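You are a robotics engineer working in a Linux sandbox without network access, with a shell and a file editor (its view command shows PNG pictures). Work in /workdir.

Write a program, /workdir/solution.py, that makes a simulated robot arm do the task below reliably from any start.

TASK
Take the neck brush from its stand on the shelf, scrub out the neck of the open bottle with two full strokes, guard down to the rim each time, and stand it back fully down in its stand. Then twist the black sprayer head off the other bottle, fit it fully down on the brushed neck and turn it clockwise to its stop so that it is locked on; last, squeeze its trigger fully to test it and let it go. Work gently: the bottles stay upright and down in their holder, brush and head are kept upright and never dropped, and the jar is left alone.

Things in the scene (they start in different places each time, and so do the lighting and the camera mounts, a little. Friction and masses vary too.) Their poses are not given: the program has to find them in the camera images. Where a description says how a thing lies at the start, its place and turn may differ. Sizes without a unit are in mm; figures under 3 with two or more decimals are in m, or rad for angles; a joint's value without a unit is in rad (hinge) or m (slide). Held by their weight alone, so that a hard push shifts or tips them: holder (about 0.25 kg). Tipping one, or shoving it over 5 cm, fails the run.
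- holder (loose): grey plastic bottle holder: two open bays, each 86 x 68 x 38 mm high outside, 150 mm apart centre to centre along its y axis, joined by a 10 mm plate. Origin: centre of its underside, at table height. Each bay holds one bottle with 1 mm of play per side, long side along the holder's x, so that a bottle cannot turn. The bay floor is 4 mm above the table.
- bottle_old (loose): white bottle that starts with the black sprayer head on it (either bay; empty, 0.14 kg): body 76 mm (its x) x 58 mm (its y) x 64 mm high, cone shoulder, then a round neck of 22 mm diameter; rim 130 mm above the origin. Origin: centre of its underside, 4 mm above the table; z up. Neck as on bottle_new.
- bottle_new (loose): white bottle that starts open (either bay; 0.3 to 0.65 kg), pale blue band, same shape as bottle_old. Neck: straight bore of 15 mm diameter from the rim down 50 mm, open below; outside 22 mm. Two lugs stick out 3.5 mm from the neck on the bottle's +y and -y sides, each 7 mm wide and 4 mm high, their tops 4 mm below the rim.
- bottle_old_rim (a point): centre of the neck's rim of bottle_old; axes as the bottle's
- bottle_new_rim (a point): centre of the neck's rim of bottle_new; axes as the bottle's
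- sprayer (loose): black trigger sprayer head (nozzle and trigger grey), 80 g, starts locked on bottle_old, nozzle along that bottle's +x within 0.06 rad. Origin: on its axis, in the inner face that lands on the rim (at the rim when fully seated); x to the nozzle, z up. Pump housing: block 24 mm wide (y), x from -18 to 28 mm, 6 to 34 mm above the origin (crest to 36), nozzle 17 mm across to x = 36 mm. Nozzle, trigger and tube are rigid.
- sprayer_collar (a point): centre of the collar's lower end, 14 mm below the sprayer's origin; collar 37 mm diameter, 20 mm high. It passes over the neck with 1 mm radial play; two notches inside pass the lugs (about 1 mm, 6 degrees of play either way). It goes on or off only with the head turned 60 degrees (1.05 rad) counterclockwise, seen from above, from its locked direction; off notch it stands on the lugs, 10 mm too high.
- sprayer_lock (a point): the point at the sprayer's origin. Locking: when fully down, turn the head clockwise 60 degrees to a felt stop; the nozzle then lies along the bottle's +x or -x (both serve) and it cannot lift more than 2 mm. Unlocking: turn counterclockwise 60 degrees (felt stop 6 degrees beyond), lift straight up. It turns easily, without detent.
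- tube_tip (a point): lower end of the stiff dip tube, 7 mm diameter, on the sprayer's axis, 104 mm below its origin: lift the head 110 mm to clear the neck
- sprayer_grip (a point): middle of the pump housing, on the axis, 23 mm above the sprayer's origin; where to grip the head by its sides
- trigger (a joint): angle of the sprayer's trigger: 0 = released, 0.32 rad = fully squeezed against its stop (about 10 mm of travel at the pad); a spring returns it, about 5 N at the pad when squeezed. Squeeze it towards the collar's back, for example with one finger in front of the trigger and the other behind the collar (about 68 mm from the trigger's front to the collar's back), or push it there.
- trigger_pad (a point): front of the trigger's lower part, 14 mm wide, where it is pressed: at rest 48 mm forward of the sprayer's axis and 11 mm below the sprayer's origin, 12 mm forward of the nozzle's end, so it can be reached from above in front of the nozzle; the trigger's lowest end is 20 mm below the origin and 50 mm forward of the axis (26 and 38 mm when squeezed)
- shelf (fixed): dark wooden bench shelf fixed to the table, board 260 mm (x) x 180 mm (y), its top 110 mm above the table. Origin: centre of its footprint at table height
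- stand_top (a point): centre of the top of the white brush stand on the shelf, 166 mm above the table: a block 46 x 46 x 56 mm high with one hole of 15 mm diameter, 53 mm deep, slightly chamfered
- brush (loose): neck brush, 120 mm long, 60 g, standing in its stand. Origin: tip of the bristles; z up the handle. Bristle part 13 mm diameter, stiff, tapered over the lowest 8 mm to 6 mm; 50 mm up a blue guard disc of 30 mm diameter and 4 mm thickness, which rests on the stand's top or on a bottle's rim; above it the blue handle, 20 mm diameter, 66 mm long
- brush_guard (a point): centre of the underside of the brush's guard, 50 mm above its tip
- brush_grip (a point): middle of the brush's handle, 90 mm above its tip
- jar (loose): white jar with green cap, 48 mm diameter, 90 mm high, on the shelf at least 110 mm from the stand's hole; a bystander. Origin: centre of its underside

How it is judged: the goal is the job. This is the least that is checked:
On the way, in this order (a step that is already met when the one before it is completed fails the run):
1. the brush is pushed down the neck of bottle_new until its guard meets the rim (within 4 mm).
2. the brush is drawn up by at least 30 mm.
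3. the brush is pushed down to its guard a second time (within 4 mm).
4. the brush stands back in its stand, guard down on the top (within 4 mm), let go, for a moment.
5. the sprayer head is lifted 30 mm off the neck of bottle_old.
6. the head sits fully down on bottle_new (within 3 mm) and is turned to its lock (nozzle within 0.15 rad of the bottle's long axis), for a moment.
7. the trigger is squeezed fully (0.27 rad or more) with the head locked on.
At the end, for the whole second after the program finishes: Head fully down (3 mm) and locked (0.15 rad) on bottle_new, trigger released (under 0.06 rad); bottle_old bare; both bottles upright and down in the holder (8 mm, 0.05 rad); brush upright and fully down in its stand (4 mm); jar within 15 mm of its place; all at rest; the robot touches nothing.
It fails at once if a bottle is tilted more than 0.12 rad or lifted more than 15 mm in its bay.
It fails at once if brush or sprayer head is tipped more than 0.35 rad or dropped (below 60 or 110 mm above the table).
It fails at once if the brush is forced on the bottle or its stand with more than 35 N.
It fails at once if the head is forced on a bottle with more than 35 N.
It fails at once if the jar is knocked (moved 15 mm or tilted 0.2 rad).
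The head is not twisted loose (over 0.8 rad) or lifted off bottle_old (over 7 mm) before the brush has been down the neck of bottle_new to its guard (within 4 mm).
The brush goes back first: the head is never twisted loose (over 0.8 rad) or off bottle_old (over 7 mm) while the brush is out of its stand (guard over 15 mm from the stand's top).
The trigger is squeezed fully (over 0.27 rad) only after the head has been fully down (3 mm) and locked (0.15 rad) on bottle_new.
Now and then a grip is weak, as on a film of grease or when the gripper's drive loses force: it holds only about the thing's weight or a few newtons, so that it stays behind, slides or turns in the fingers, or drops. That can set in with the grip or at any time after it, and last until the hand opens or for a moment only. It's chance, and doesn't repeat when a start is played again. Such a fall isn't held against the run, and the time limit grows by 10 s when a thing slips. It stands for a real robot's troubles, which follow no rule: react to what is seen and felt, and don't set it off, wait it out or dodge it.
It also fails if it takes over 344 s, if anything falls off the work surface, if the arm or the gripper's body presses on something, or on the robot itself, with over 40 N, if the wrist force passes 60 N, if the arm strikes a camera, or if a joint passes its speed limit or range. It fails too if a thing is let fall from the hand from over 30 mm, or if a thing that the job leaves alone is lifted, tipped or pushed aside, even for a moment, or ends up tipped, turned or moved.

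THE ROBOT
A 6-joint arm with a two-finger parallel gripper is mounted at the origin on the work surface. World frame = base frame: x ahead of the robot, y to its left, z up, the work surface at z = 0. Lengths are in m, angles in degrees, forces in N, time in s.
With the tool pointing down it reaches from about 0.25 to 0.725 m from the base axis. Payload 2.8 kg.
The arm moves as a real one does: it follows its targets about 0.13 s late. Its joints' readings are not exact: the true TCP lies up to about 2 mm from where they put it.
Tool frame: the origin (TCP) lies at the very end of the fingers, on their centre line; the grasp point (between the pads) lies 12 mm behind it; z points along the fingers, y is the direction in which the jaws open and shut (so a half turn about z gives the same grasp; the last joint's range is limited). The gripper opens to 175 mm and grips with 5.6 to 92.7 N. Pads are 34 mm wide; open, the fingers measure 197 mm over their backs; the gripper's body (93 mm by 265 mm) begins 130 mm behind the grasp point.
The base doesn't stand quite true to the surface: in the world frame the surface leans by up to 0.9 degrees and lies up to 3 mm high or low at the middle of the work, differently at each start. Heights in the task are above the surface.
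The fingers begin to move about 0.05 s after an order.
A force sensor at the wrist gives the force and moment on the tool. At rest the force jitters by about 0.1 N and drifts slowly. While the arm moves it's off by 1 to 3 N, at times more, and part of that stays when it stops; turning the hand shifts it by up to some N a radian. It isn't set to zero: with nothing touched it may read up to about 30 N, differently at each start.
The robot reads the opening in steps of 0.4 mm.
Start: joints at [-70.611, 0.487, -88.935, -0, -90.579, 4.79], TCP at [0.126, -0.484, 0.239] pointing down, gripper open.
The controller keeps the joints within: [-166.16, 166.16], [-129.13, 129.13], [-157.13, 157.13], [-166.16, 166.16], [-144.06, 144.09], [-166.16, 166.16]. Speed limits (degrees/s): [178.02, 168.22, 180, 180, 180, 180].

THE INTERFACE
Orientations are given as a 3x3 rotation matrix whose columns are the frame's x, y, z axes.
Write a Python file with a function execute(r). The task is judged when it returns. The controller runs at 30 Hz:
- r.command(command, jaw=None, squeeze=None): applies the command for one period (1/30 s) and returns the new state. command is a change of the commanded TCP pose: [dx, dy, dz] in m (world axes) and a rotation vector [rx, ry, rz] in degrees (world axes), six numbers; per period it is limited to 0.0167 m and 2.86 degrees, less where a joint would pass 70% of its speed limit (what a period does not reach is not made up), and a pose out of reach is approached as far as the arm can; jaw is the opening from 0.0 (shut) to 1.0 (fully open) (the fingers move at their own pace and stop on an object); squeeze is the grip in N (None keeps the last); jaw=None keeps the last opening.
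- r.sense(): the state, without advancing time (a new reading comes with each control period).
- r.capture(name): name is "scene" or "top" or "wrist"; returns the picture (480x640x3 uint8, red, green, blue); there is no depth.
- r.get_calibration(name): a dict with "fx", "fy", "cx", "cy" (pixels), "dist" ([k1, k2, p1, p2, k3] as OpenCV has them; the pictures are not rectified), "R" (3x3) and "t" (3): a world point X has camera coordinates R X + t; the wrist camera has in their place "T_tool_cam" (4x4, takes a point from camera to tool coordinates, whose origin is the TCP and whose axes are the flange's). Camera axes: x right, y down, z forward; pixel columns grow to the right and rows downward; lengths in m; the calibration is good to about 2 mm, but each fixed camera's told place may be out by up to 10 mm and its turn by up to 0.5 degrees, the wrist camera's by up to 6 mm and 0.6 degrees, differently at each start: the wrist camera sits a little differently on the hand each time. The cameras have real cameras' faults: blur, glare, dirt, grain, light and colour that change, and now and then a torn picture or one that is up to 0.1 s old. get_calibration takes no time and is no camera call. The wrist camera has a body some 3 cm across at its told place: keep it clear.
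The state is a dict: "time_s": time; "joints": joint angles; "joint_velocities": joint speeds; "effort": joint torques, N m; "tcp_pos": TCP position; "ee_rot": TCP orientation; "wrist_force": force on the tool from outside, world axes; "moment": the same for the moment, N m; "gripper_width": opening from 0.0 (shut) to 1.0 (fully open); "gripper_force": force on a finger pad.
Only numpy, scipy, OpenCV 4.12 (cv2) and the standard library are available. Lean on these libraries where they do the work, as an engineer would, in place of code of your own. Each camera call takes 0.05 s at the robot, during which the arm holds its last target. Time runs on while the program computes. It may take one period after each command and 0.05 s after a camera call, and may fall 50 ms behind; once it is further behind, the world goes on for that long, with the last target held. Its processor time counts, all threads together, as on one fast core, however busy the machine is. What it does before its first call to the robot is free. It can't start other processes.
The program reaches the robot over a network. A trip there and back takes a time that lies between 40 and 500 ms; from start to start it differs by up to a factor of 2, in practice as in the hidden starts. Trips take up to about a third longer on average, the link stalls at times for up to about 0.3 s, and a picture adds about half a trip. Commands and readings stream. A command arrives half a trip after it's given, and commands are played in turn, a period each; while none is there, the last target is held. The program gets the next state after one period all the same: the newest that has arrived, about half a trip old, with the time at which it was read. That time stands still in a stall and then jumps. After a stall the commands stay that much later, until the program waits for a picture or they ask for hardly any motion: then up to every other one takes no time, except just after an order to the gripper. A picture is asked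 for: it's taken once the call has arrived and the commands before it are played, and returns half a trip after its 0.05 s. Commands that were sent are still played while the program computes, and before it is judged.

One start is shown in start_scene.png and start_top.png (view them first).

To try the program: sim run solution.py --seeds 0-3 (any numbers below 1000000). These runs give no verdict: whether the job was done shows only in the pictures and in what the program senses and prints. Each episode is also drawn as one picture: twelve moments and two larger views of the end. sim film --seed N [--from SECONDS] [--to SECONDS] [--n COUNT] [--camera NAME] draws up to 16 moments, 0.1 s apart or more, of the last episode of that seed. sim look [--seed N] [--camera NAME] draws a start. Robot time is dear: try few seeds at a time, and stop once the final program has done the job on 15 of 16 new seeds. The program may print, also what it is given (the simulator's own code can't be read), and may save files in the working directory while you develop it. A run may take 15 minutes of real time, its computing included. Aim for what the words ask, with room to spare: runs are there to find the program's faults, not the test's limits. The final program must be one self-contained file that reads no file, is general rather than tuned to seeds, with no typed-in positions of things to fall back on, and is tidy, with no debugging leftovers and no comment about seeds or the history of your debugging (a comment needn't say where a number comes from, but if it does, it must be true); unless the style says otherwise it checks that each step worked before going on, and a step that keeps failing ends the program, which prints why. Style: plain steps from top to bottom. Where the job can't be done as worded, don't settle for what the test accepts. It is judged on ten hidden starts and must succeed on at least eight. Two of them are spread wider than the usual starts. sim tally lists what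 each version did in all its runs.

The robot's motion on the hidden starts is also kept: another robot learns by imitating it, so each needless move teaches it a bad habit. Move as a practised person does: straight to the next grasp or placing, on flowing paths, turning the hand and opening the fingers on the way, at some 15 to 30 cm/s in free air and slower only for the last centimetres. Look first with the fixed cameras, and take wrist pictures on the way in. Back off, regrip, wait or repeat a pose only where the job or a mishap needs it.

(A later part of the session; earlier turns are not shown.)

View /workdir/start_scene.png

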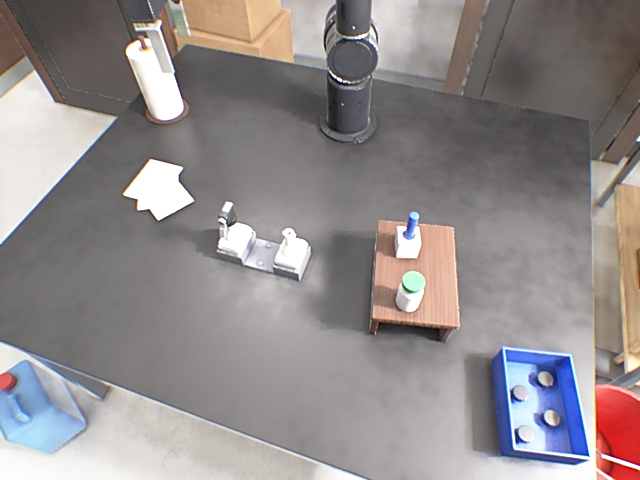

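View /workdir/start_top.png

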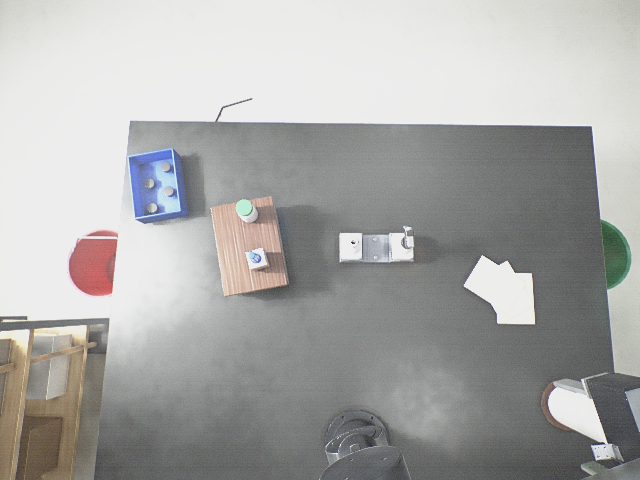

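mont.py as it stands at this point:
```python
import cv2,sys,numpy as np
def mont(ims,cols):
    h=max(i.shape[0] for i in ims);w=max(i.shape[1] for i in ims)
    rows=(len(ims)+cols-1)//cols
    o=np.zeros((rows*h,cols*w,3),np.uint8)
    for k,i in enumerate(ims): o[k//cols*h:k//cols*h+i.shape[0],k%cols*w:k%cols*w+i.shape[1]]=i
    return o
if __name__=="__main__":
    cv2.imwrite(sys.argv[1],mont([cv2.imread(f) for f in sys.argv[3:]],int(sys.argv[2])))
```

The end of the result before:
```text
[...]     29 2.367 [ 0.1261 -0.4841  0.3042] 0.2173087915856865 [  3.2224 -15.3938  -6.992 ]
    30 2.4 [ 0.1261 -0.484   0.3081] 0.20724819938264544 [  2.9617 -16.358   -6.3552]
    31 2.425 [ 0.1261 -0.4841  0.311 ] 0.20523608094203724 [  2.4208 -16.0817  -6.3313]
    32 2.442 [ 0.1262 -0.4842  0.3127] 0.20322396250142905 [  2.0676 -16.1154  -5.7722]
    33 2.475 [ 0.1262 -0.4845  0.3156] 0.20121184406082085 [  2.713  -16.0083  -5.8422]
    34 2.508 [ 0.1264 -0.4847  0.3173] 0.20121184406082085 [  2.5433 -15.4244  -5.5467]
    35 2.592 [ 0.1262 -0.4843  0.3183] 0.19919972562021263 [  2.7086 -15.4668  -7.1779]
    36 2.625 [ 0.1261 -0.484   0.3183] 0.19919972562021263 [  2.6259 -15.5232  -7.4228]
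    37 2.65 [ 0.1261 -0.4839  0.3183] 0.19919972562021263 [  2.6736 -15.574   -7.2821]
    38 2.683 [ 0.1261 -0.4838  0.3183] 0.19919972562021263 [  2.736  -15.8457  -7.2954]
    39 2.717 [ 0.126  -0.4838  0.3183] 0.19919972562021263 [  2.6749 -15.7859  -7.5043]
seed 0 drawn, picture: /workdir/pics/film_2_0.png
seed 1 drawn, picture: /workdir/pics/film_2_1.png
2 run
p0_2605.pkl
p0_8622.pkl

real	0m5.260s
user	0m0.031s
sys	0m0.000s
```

```bash
cd /workdir; cat > p1.py <<'E'
import numpy as np, cv2, pickle, glob
def execute(r):
    D={}
    for n in ("scene","top"):
        D[n]=(r.get_calibration(n),r.capture(n))
    k=int(abs(D["top"][0]["t"][0])*1e6)
    pickle.dump(D,open(f"d/f_{k}.pkl","wb")); print(k)
E
sim run p1.py --seeds 0-15 | grep -A2 "^seed.*ran" | grep -v -e peaks -e printed -e '--' | head -5; ls d
cat > v1.py <<'E'
import pickle,glob,cv2,numpy as np
from mont import mont
def proj(c,X):
    return cv2.projectPoints(np.asarray(X,float).reshape(-1,3),cv2.Rodrigues(np.array(c['R']))[0],np.array(c['t']),np.array([[c['fx'],0,c['cx']],[0,c['fy'],c['cy']],[0,0,1]]),np.array(c['dist']))[0].reshape(-1,2)
o=[]
for f in sorted(glob.glob('d/f_*'))[:6]:
    D=pickle.load(open(f,'rb'))
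    for n in('top','scene'):
        c,im=D[n]
        xs=np.arange(.75,.25,-.001);ys=np.arange(.55,-.4,-.001)
        X,Y=np.meshgrid(xs,ys,indexing='ij')
        p=proj(c,np.stack([X,Y,X*0+.068],-1)).reshape(*X.shape,2).astype('f4')
        o.append(cv2.remap(im[...,::-1].copy(),p,None,cv2.INTER_CUBIC))
cv2.imwrite('m1.png',mont(o[:8],2))
E
python3 v1.py
```

View /workdir/m1.png

```text
seed 0: ran (2.55 s)
seed 1: ran (2.26 s)
seed 2: ran (2.19 s)
seed 3: ran (2.67 s)
seed 4: ran (2.43 s)
f_105850.pkl
f_110755.pkl
f_113129.pkl
f_114174.pkl
f_119161.pkl
f_52820.pkl
f_61695.pkl
f_70832.pkl
f_75757.pkl
f_78372.pkl
f_80434.pkl
f_90688.pkl
f_92820.pkl
f_94639.pkl
f_98053.pkl
f_99276.pkl
p0_2605.pkl
p0_8622.pkl
```

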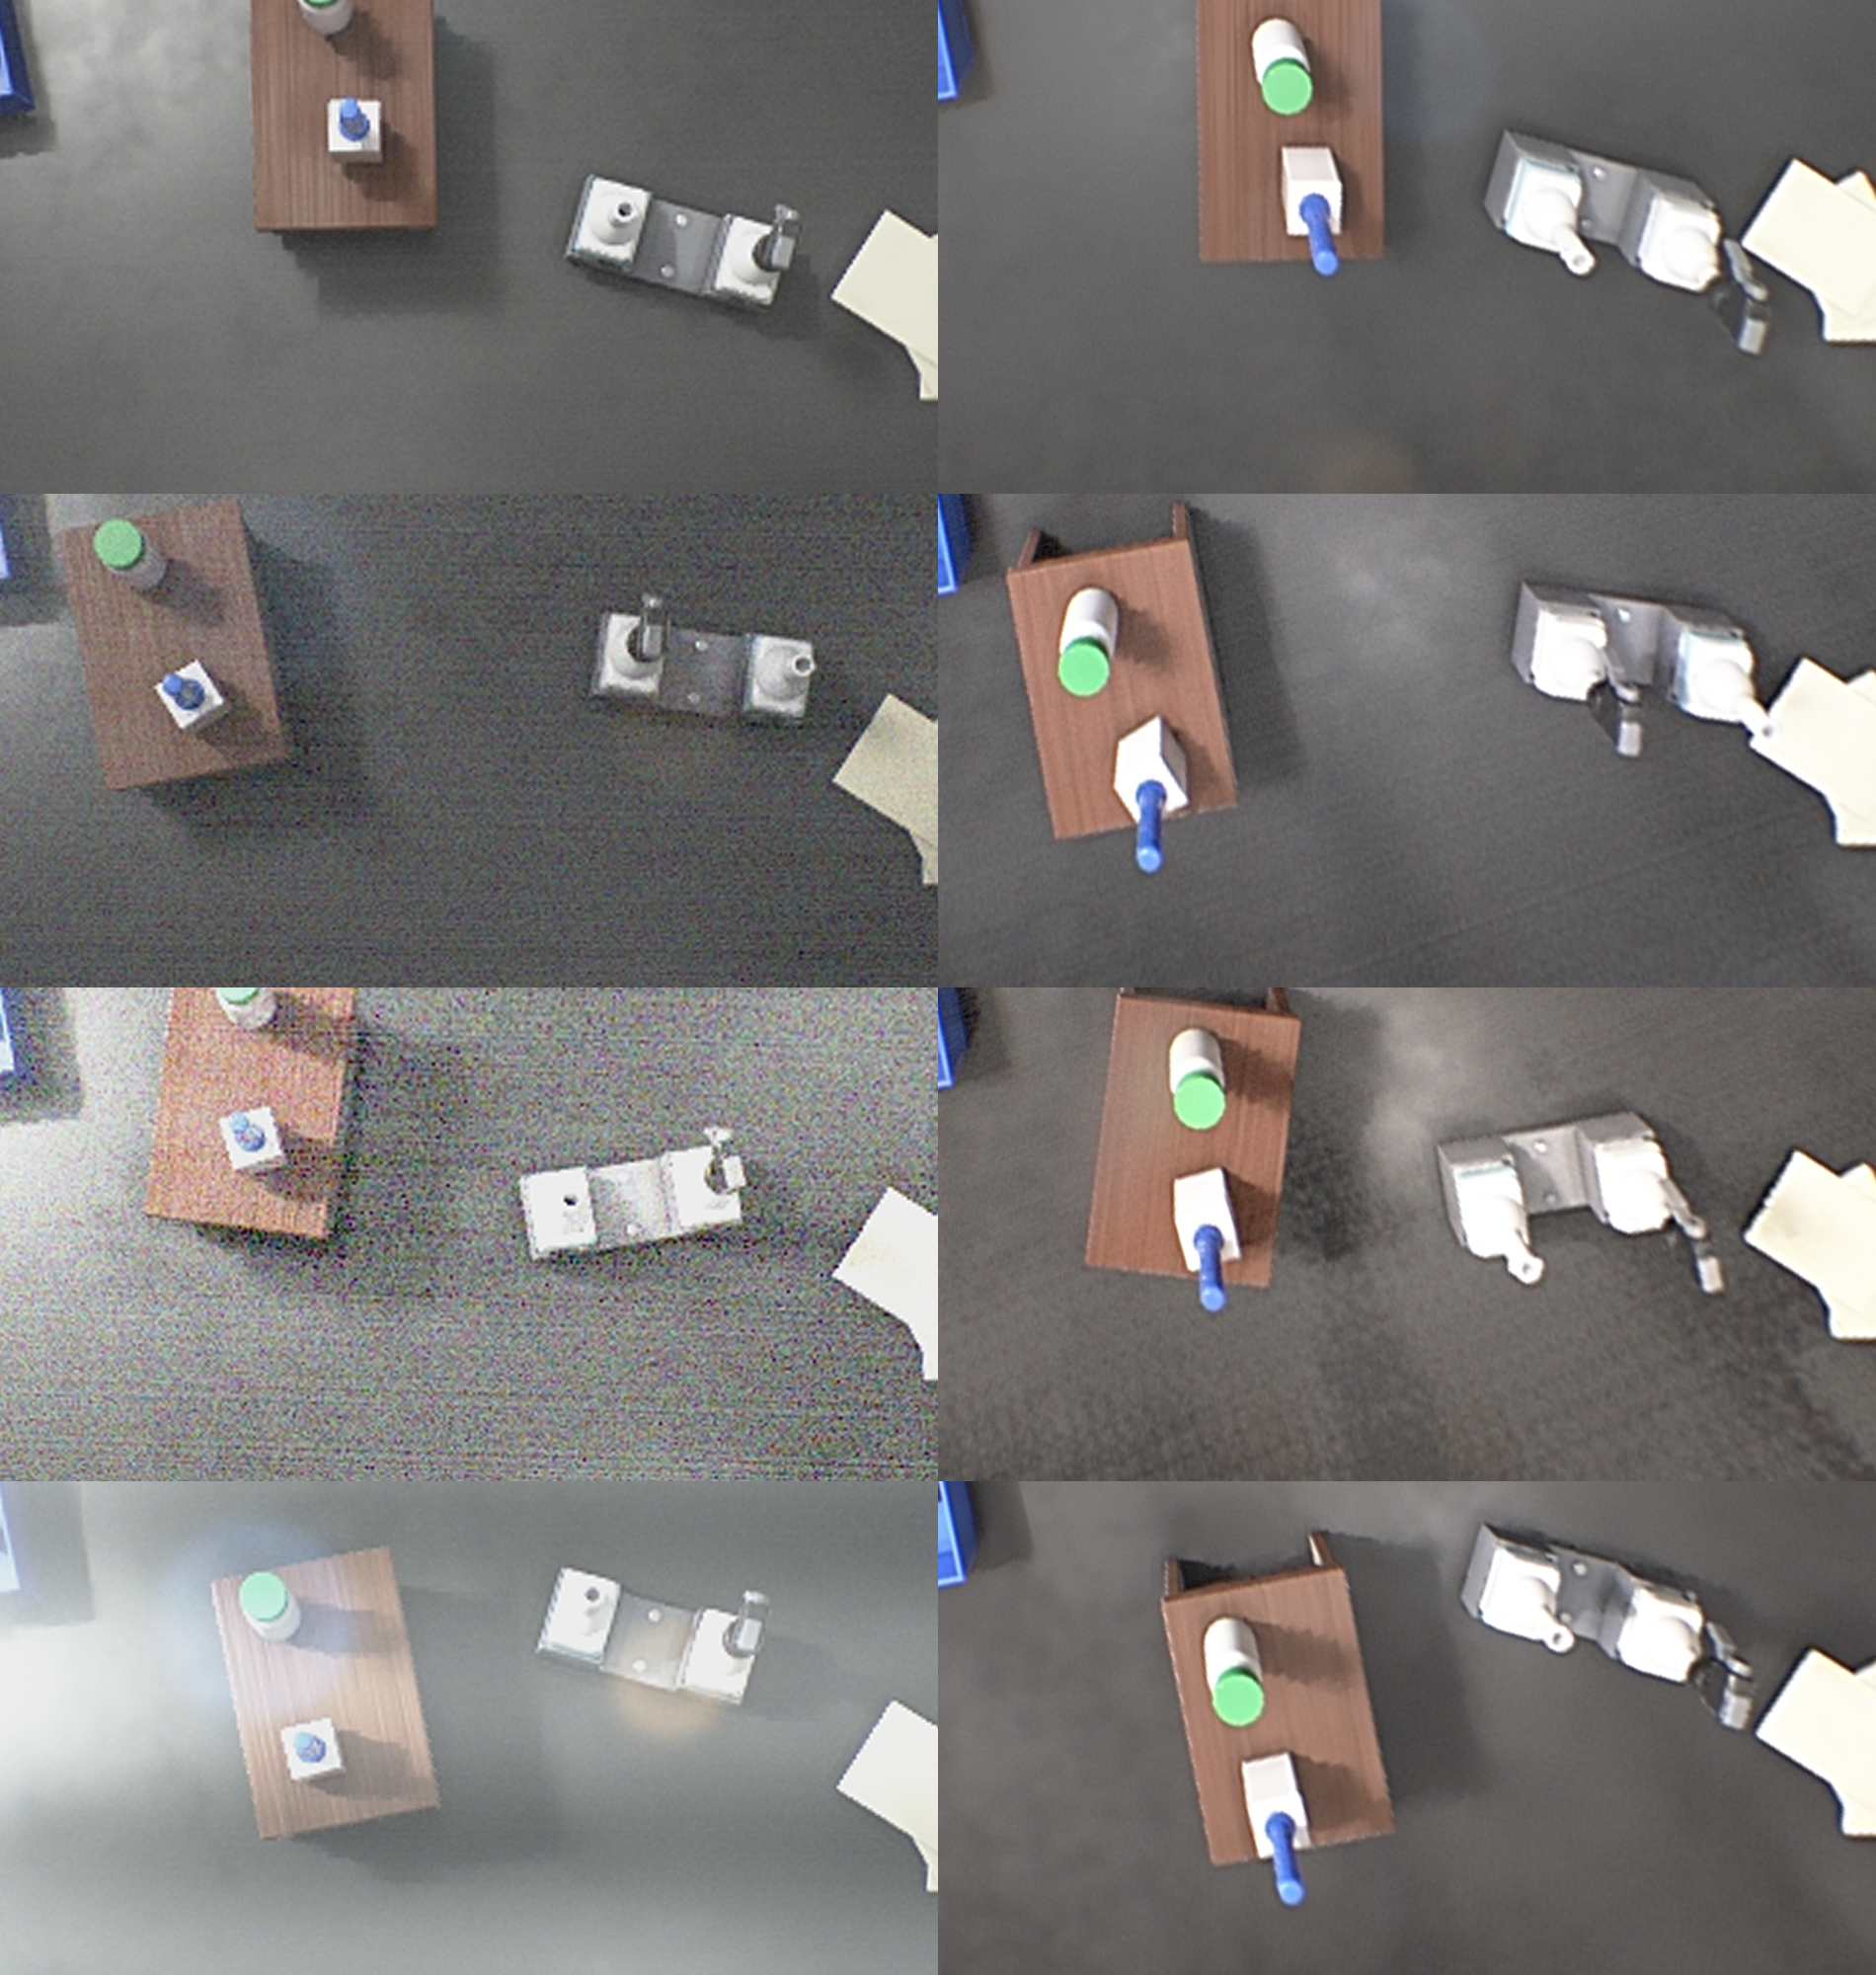

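```bash
cd /workdir; cat > lib.py <<'E'
import cv2
import numpy as np
from scipy.optimize import least_squares
from scipy.spatial.transform import Rotation
cv2.setNumThreads(1)

def rot_z(a):
    c, s = np.cos(a), np.sin(a)
    return np.array([[c, -s, 0], [s, c, 0], [0, 0, 1.0]])

def hand_rot(yaw):
    return rot_z(yaw) @ np.diag([1.0, -1.0, -1.0])

class View:
    def __init__(self, image, cal, R, t):
        self.image, self.cal, self.R, self.t = image, cal, np.asarray(R), np.asarray(t)
    def project(self, X):
        c = self.cal
        P = np.asarray(X) @ self.R.T + self.t
        x, y = P[..., 0] / P[..., 2], P[..., 1] / P[..., 2]
        k1, k2, p1, p2, k3 = c["dist"]
        rr = np.minimum(x * x + y * y, 1.3)
        g = 1 + rr * (k1 + rr * (k2 + rr * k3))
        u = x * g + 2 * p1 * x * y + p2 * (rr + 2 * x * x)
        v = y * g + 2 * p2 * x * y + p1 * (rr + 2 * y * y)
        return np.stack([c["fx"] * u + c["cx"], c["fy"] * v + c["cy"]], -1)
    def plan(self, centre, half, step, yaw=0.0):
        a = np.arange(-round(half[0]/step), round(half[0]/step) + 1) * step
        b = np.arange(-round(half[1]/step), round(half[1]/step) + 1) * step
        A, B = np.meshgrid(a, b, indexing="ij")
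        X = np.stack([A, B, 0 * A], -1) @ rot_z(yaw).T + centre
        img = cv2.remap(self.image, self.project(X).astype(np.float32), None, cv2.INTER_LINEAR, borderMode=cv2.BORDER_REPLICATE)
        return img.astype(np.float32), X

def in_reach(X):
    d = np.hypot(X[..., 0], X[..., 1])
    return (d > 0.22) & (d < 0.78)

def blueness(img):
    return img[..., 2] - np.maximum(img[..., 0], img[..., 1])

def holder_pattern(yaw, step):
    n = round(0.135 / step)
    A, B = np.mgrid[-n:n + 1, -n:n + 1] * step
    x, y = A * np.cos(yaw) + B * np.sin(yaw), -A * np.sin(yaw) + B * np.cos(yaw)
    soft = lambda d: np.clip(0.5 - d / step, 0, 1)
    bottles = soft(np.maximum(abs(x) - 0.038, abs(abs(y) - 0.075) - 0.029))
    holder = soft(np.maximum(abs(x) - 0.043, abs(y) - 0.109))
    return (0.65 * bottles + 0.35 * holder).astype(np.float32)

def find_holder(view, centre, half, yaws, step):
    img, X = view.plan(centre, half, step)
    white = img.min(axis=2)
    k = 2 * round(0.04 / step) + 1
    best = (-1,)
    for yaw in yaws:
        pat = holder_pattern(yaw, step)
        n = pat.shape[0] // 2
        score = cv2.matchTemplate(white, pat, cv2.TM_CCOEFF_NORMED)
        P = X[n:-n, n:-n]
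        score[~in_reach(P)] = -1
        i = np.unravel_index(score.argmax(), score.shape)
        if score[i] > best[0]:
            best = (score[i], P[i], yaw)
    return best

def find_brush(views):
    step=0.004
    total=None
    for v in views:
        img, X = v.plan([0.4, 0, 0.20], (0.4, 0.76), step)
        b = blueness(img)
        spot = cv2.GaussianBlur(b, (0, 0), 0.007 / step)
        spot = cv2.morphologyEx(spot, cv2.MORPH_TOPHAT, np.ones((13, 13), np.uint8))
        wide = cv2.GaussianBlur(cv2.dilate(spot,np.ones((7,7),np.uint8)), (0, 0), 2)
        total = wide if total is None else np.sqrt(total*wide)
    total[~in_reach(X)] = 0
    i = np.unravel_index(total.argmax(), total.shape)
    return total[i], X[i]
E
cat > v2.py <<'E'
import pickle,glob,time
from lib import *
from mont import mont
np.set_printoptions(precision=3,suppress=True)
o=[]
for f in sorted(glob.glob('d/f_*')):
    D=pickle.load(open(f,'rb'))
    V=[View(D[n][1],D[n][0],D[n][0]['R'],D[n][0]['t']) for n in('top','scene')]
    t=time.time()
    s,p,y=find_holder(V[0],[.45,0,.068],(.45,.8),np.radians(np.arange(-90,90,10)),.008)
    s2,p2,y2=find_holder(V[0],p,(.155,.155),y+np.radians(np.arange(-8,9,2)),.003)
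    b=find_brush(V)
    print(f,round(s,2),round(s2,2),p2,np.degrees(y2).round(),b,round(time.time()-t,2))
    im=V[0].image[...,::-1].copy()
    for q in [p2+rot_z(y2)@[0,.075,0],p2-rot_z(y2)@[0,.075,0],b[1]]:
        cv2.circle(im,tuple(V[0].project(q).round().astype(int)),3,(0,0,255),-1)
    o.append(im[130:380,100:560])
cv2.imwrite('m1.png',mont(o,4))
E
python3 v2.py
```

View /workdir/m1.png

```text
d/f_105850.pkl 0.8 0.84 [ 0.509 -0.139  0.068] -16.0 (np.float32(85.68731), array([0.604, 0.184, 0.2  ])) 0.04
d/f_110755.pkl 0.83 0.85 [ 0.578 -0.163  0.068] -8.0 (np.float32(72.99852), array([0.54 , 0.336, 0.2  ])) 0.03
d/f_113129.pkl 0.78 0.78 [ 0.538 -0.088  0.068] 10.0 (np.float32(84.731316), array([0.572, 0.284, 0.2  ])) 0.03
d/f_114174.pkl 0.8 0.82 [ 0.594 -0.11   0.068] -16.0 (np.float32(62.1143), array([0.476, 0.22 , 0.2  ])) 0.03
d/f_119161.pkl 0.69 0.73 [0.546 0.061 0.068] 16.0 (np.float32(70.13984), array([0.408, 0.332, 0.2  ])) 0.03
d/f_52820.pkl 0.79 0.83 [ 0.594 -0.101  0.068] -16.0 (np.float32(71.01699), array([0.46, 0.46, 0.2 ])) 0.03
d/f_61695.pkl 0.88 0.89 [ 0.567 -0.099  0.068] 10.0 (np.float32(73.862175), array([0.464, 0.212, 0.2  ])) 0.03
d/f_70832.pkl 0.84 0.87 [ 0.501 -0.157  0.068] -12.0 (np.float32(80.61726), array([0.5  , 0.364, 0.2  ])) 0.03
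d/f_75757.pkl 0.84 0.86 [ 0.511 -0.112  0.068] -4.0 (np.float32(68.31008), array([0.5  , 0.244, 0.2  ])) 0.03
d/f_78372.pkl 0.8 0.84 [ 0.533 -0.035  0.068] -14.0 (np.float32(82.016426), array([0.56 , 0.312, 0.2  ])) 0.03
d/f_80434.pkl 0.82 0.85 [ 0.626 -0.067  0.068] 14.0 (np.float32(67.402916), array([0.424, 0.348, 0.2  ])) 0.03
d/f_90688.pkl 0.83 0.85 [ 0.607 -0.131  0.068] -12.0 (np.float32(71.83354), array([0.544, 0.388, 0.2  ])) 0.03
d/f_92820.pkl 0.85 0.86 [ 0.543 -0.168  0.068] -18.0 (np.float32(79.56298), array([0.468, 0.224, 0.2  ])) 0.03
d/f_94639.pkl 0.87 0.88 [ 0.578 -0.128  0.068] -10.0 (np.float32(93.29857), array([0.472, 0.2  , 0.2  ])) 0.03
d/f_98053.pkl 0.83 0.85 [ 0.543 -0.08   0.068] 4.0 (np.float32(72.19492), array([0.456, 0.288, 0.2  ])) 0.03
d/f_99276.pkl 0.83 0.85 [ 0.479 -0.104  0.068] -8.0 (np.float32(75.720825), array([0.4  , 0.284, 0.2  ])) 0.03
```

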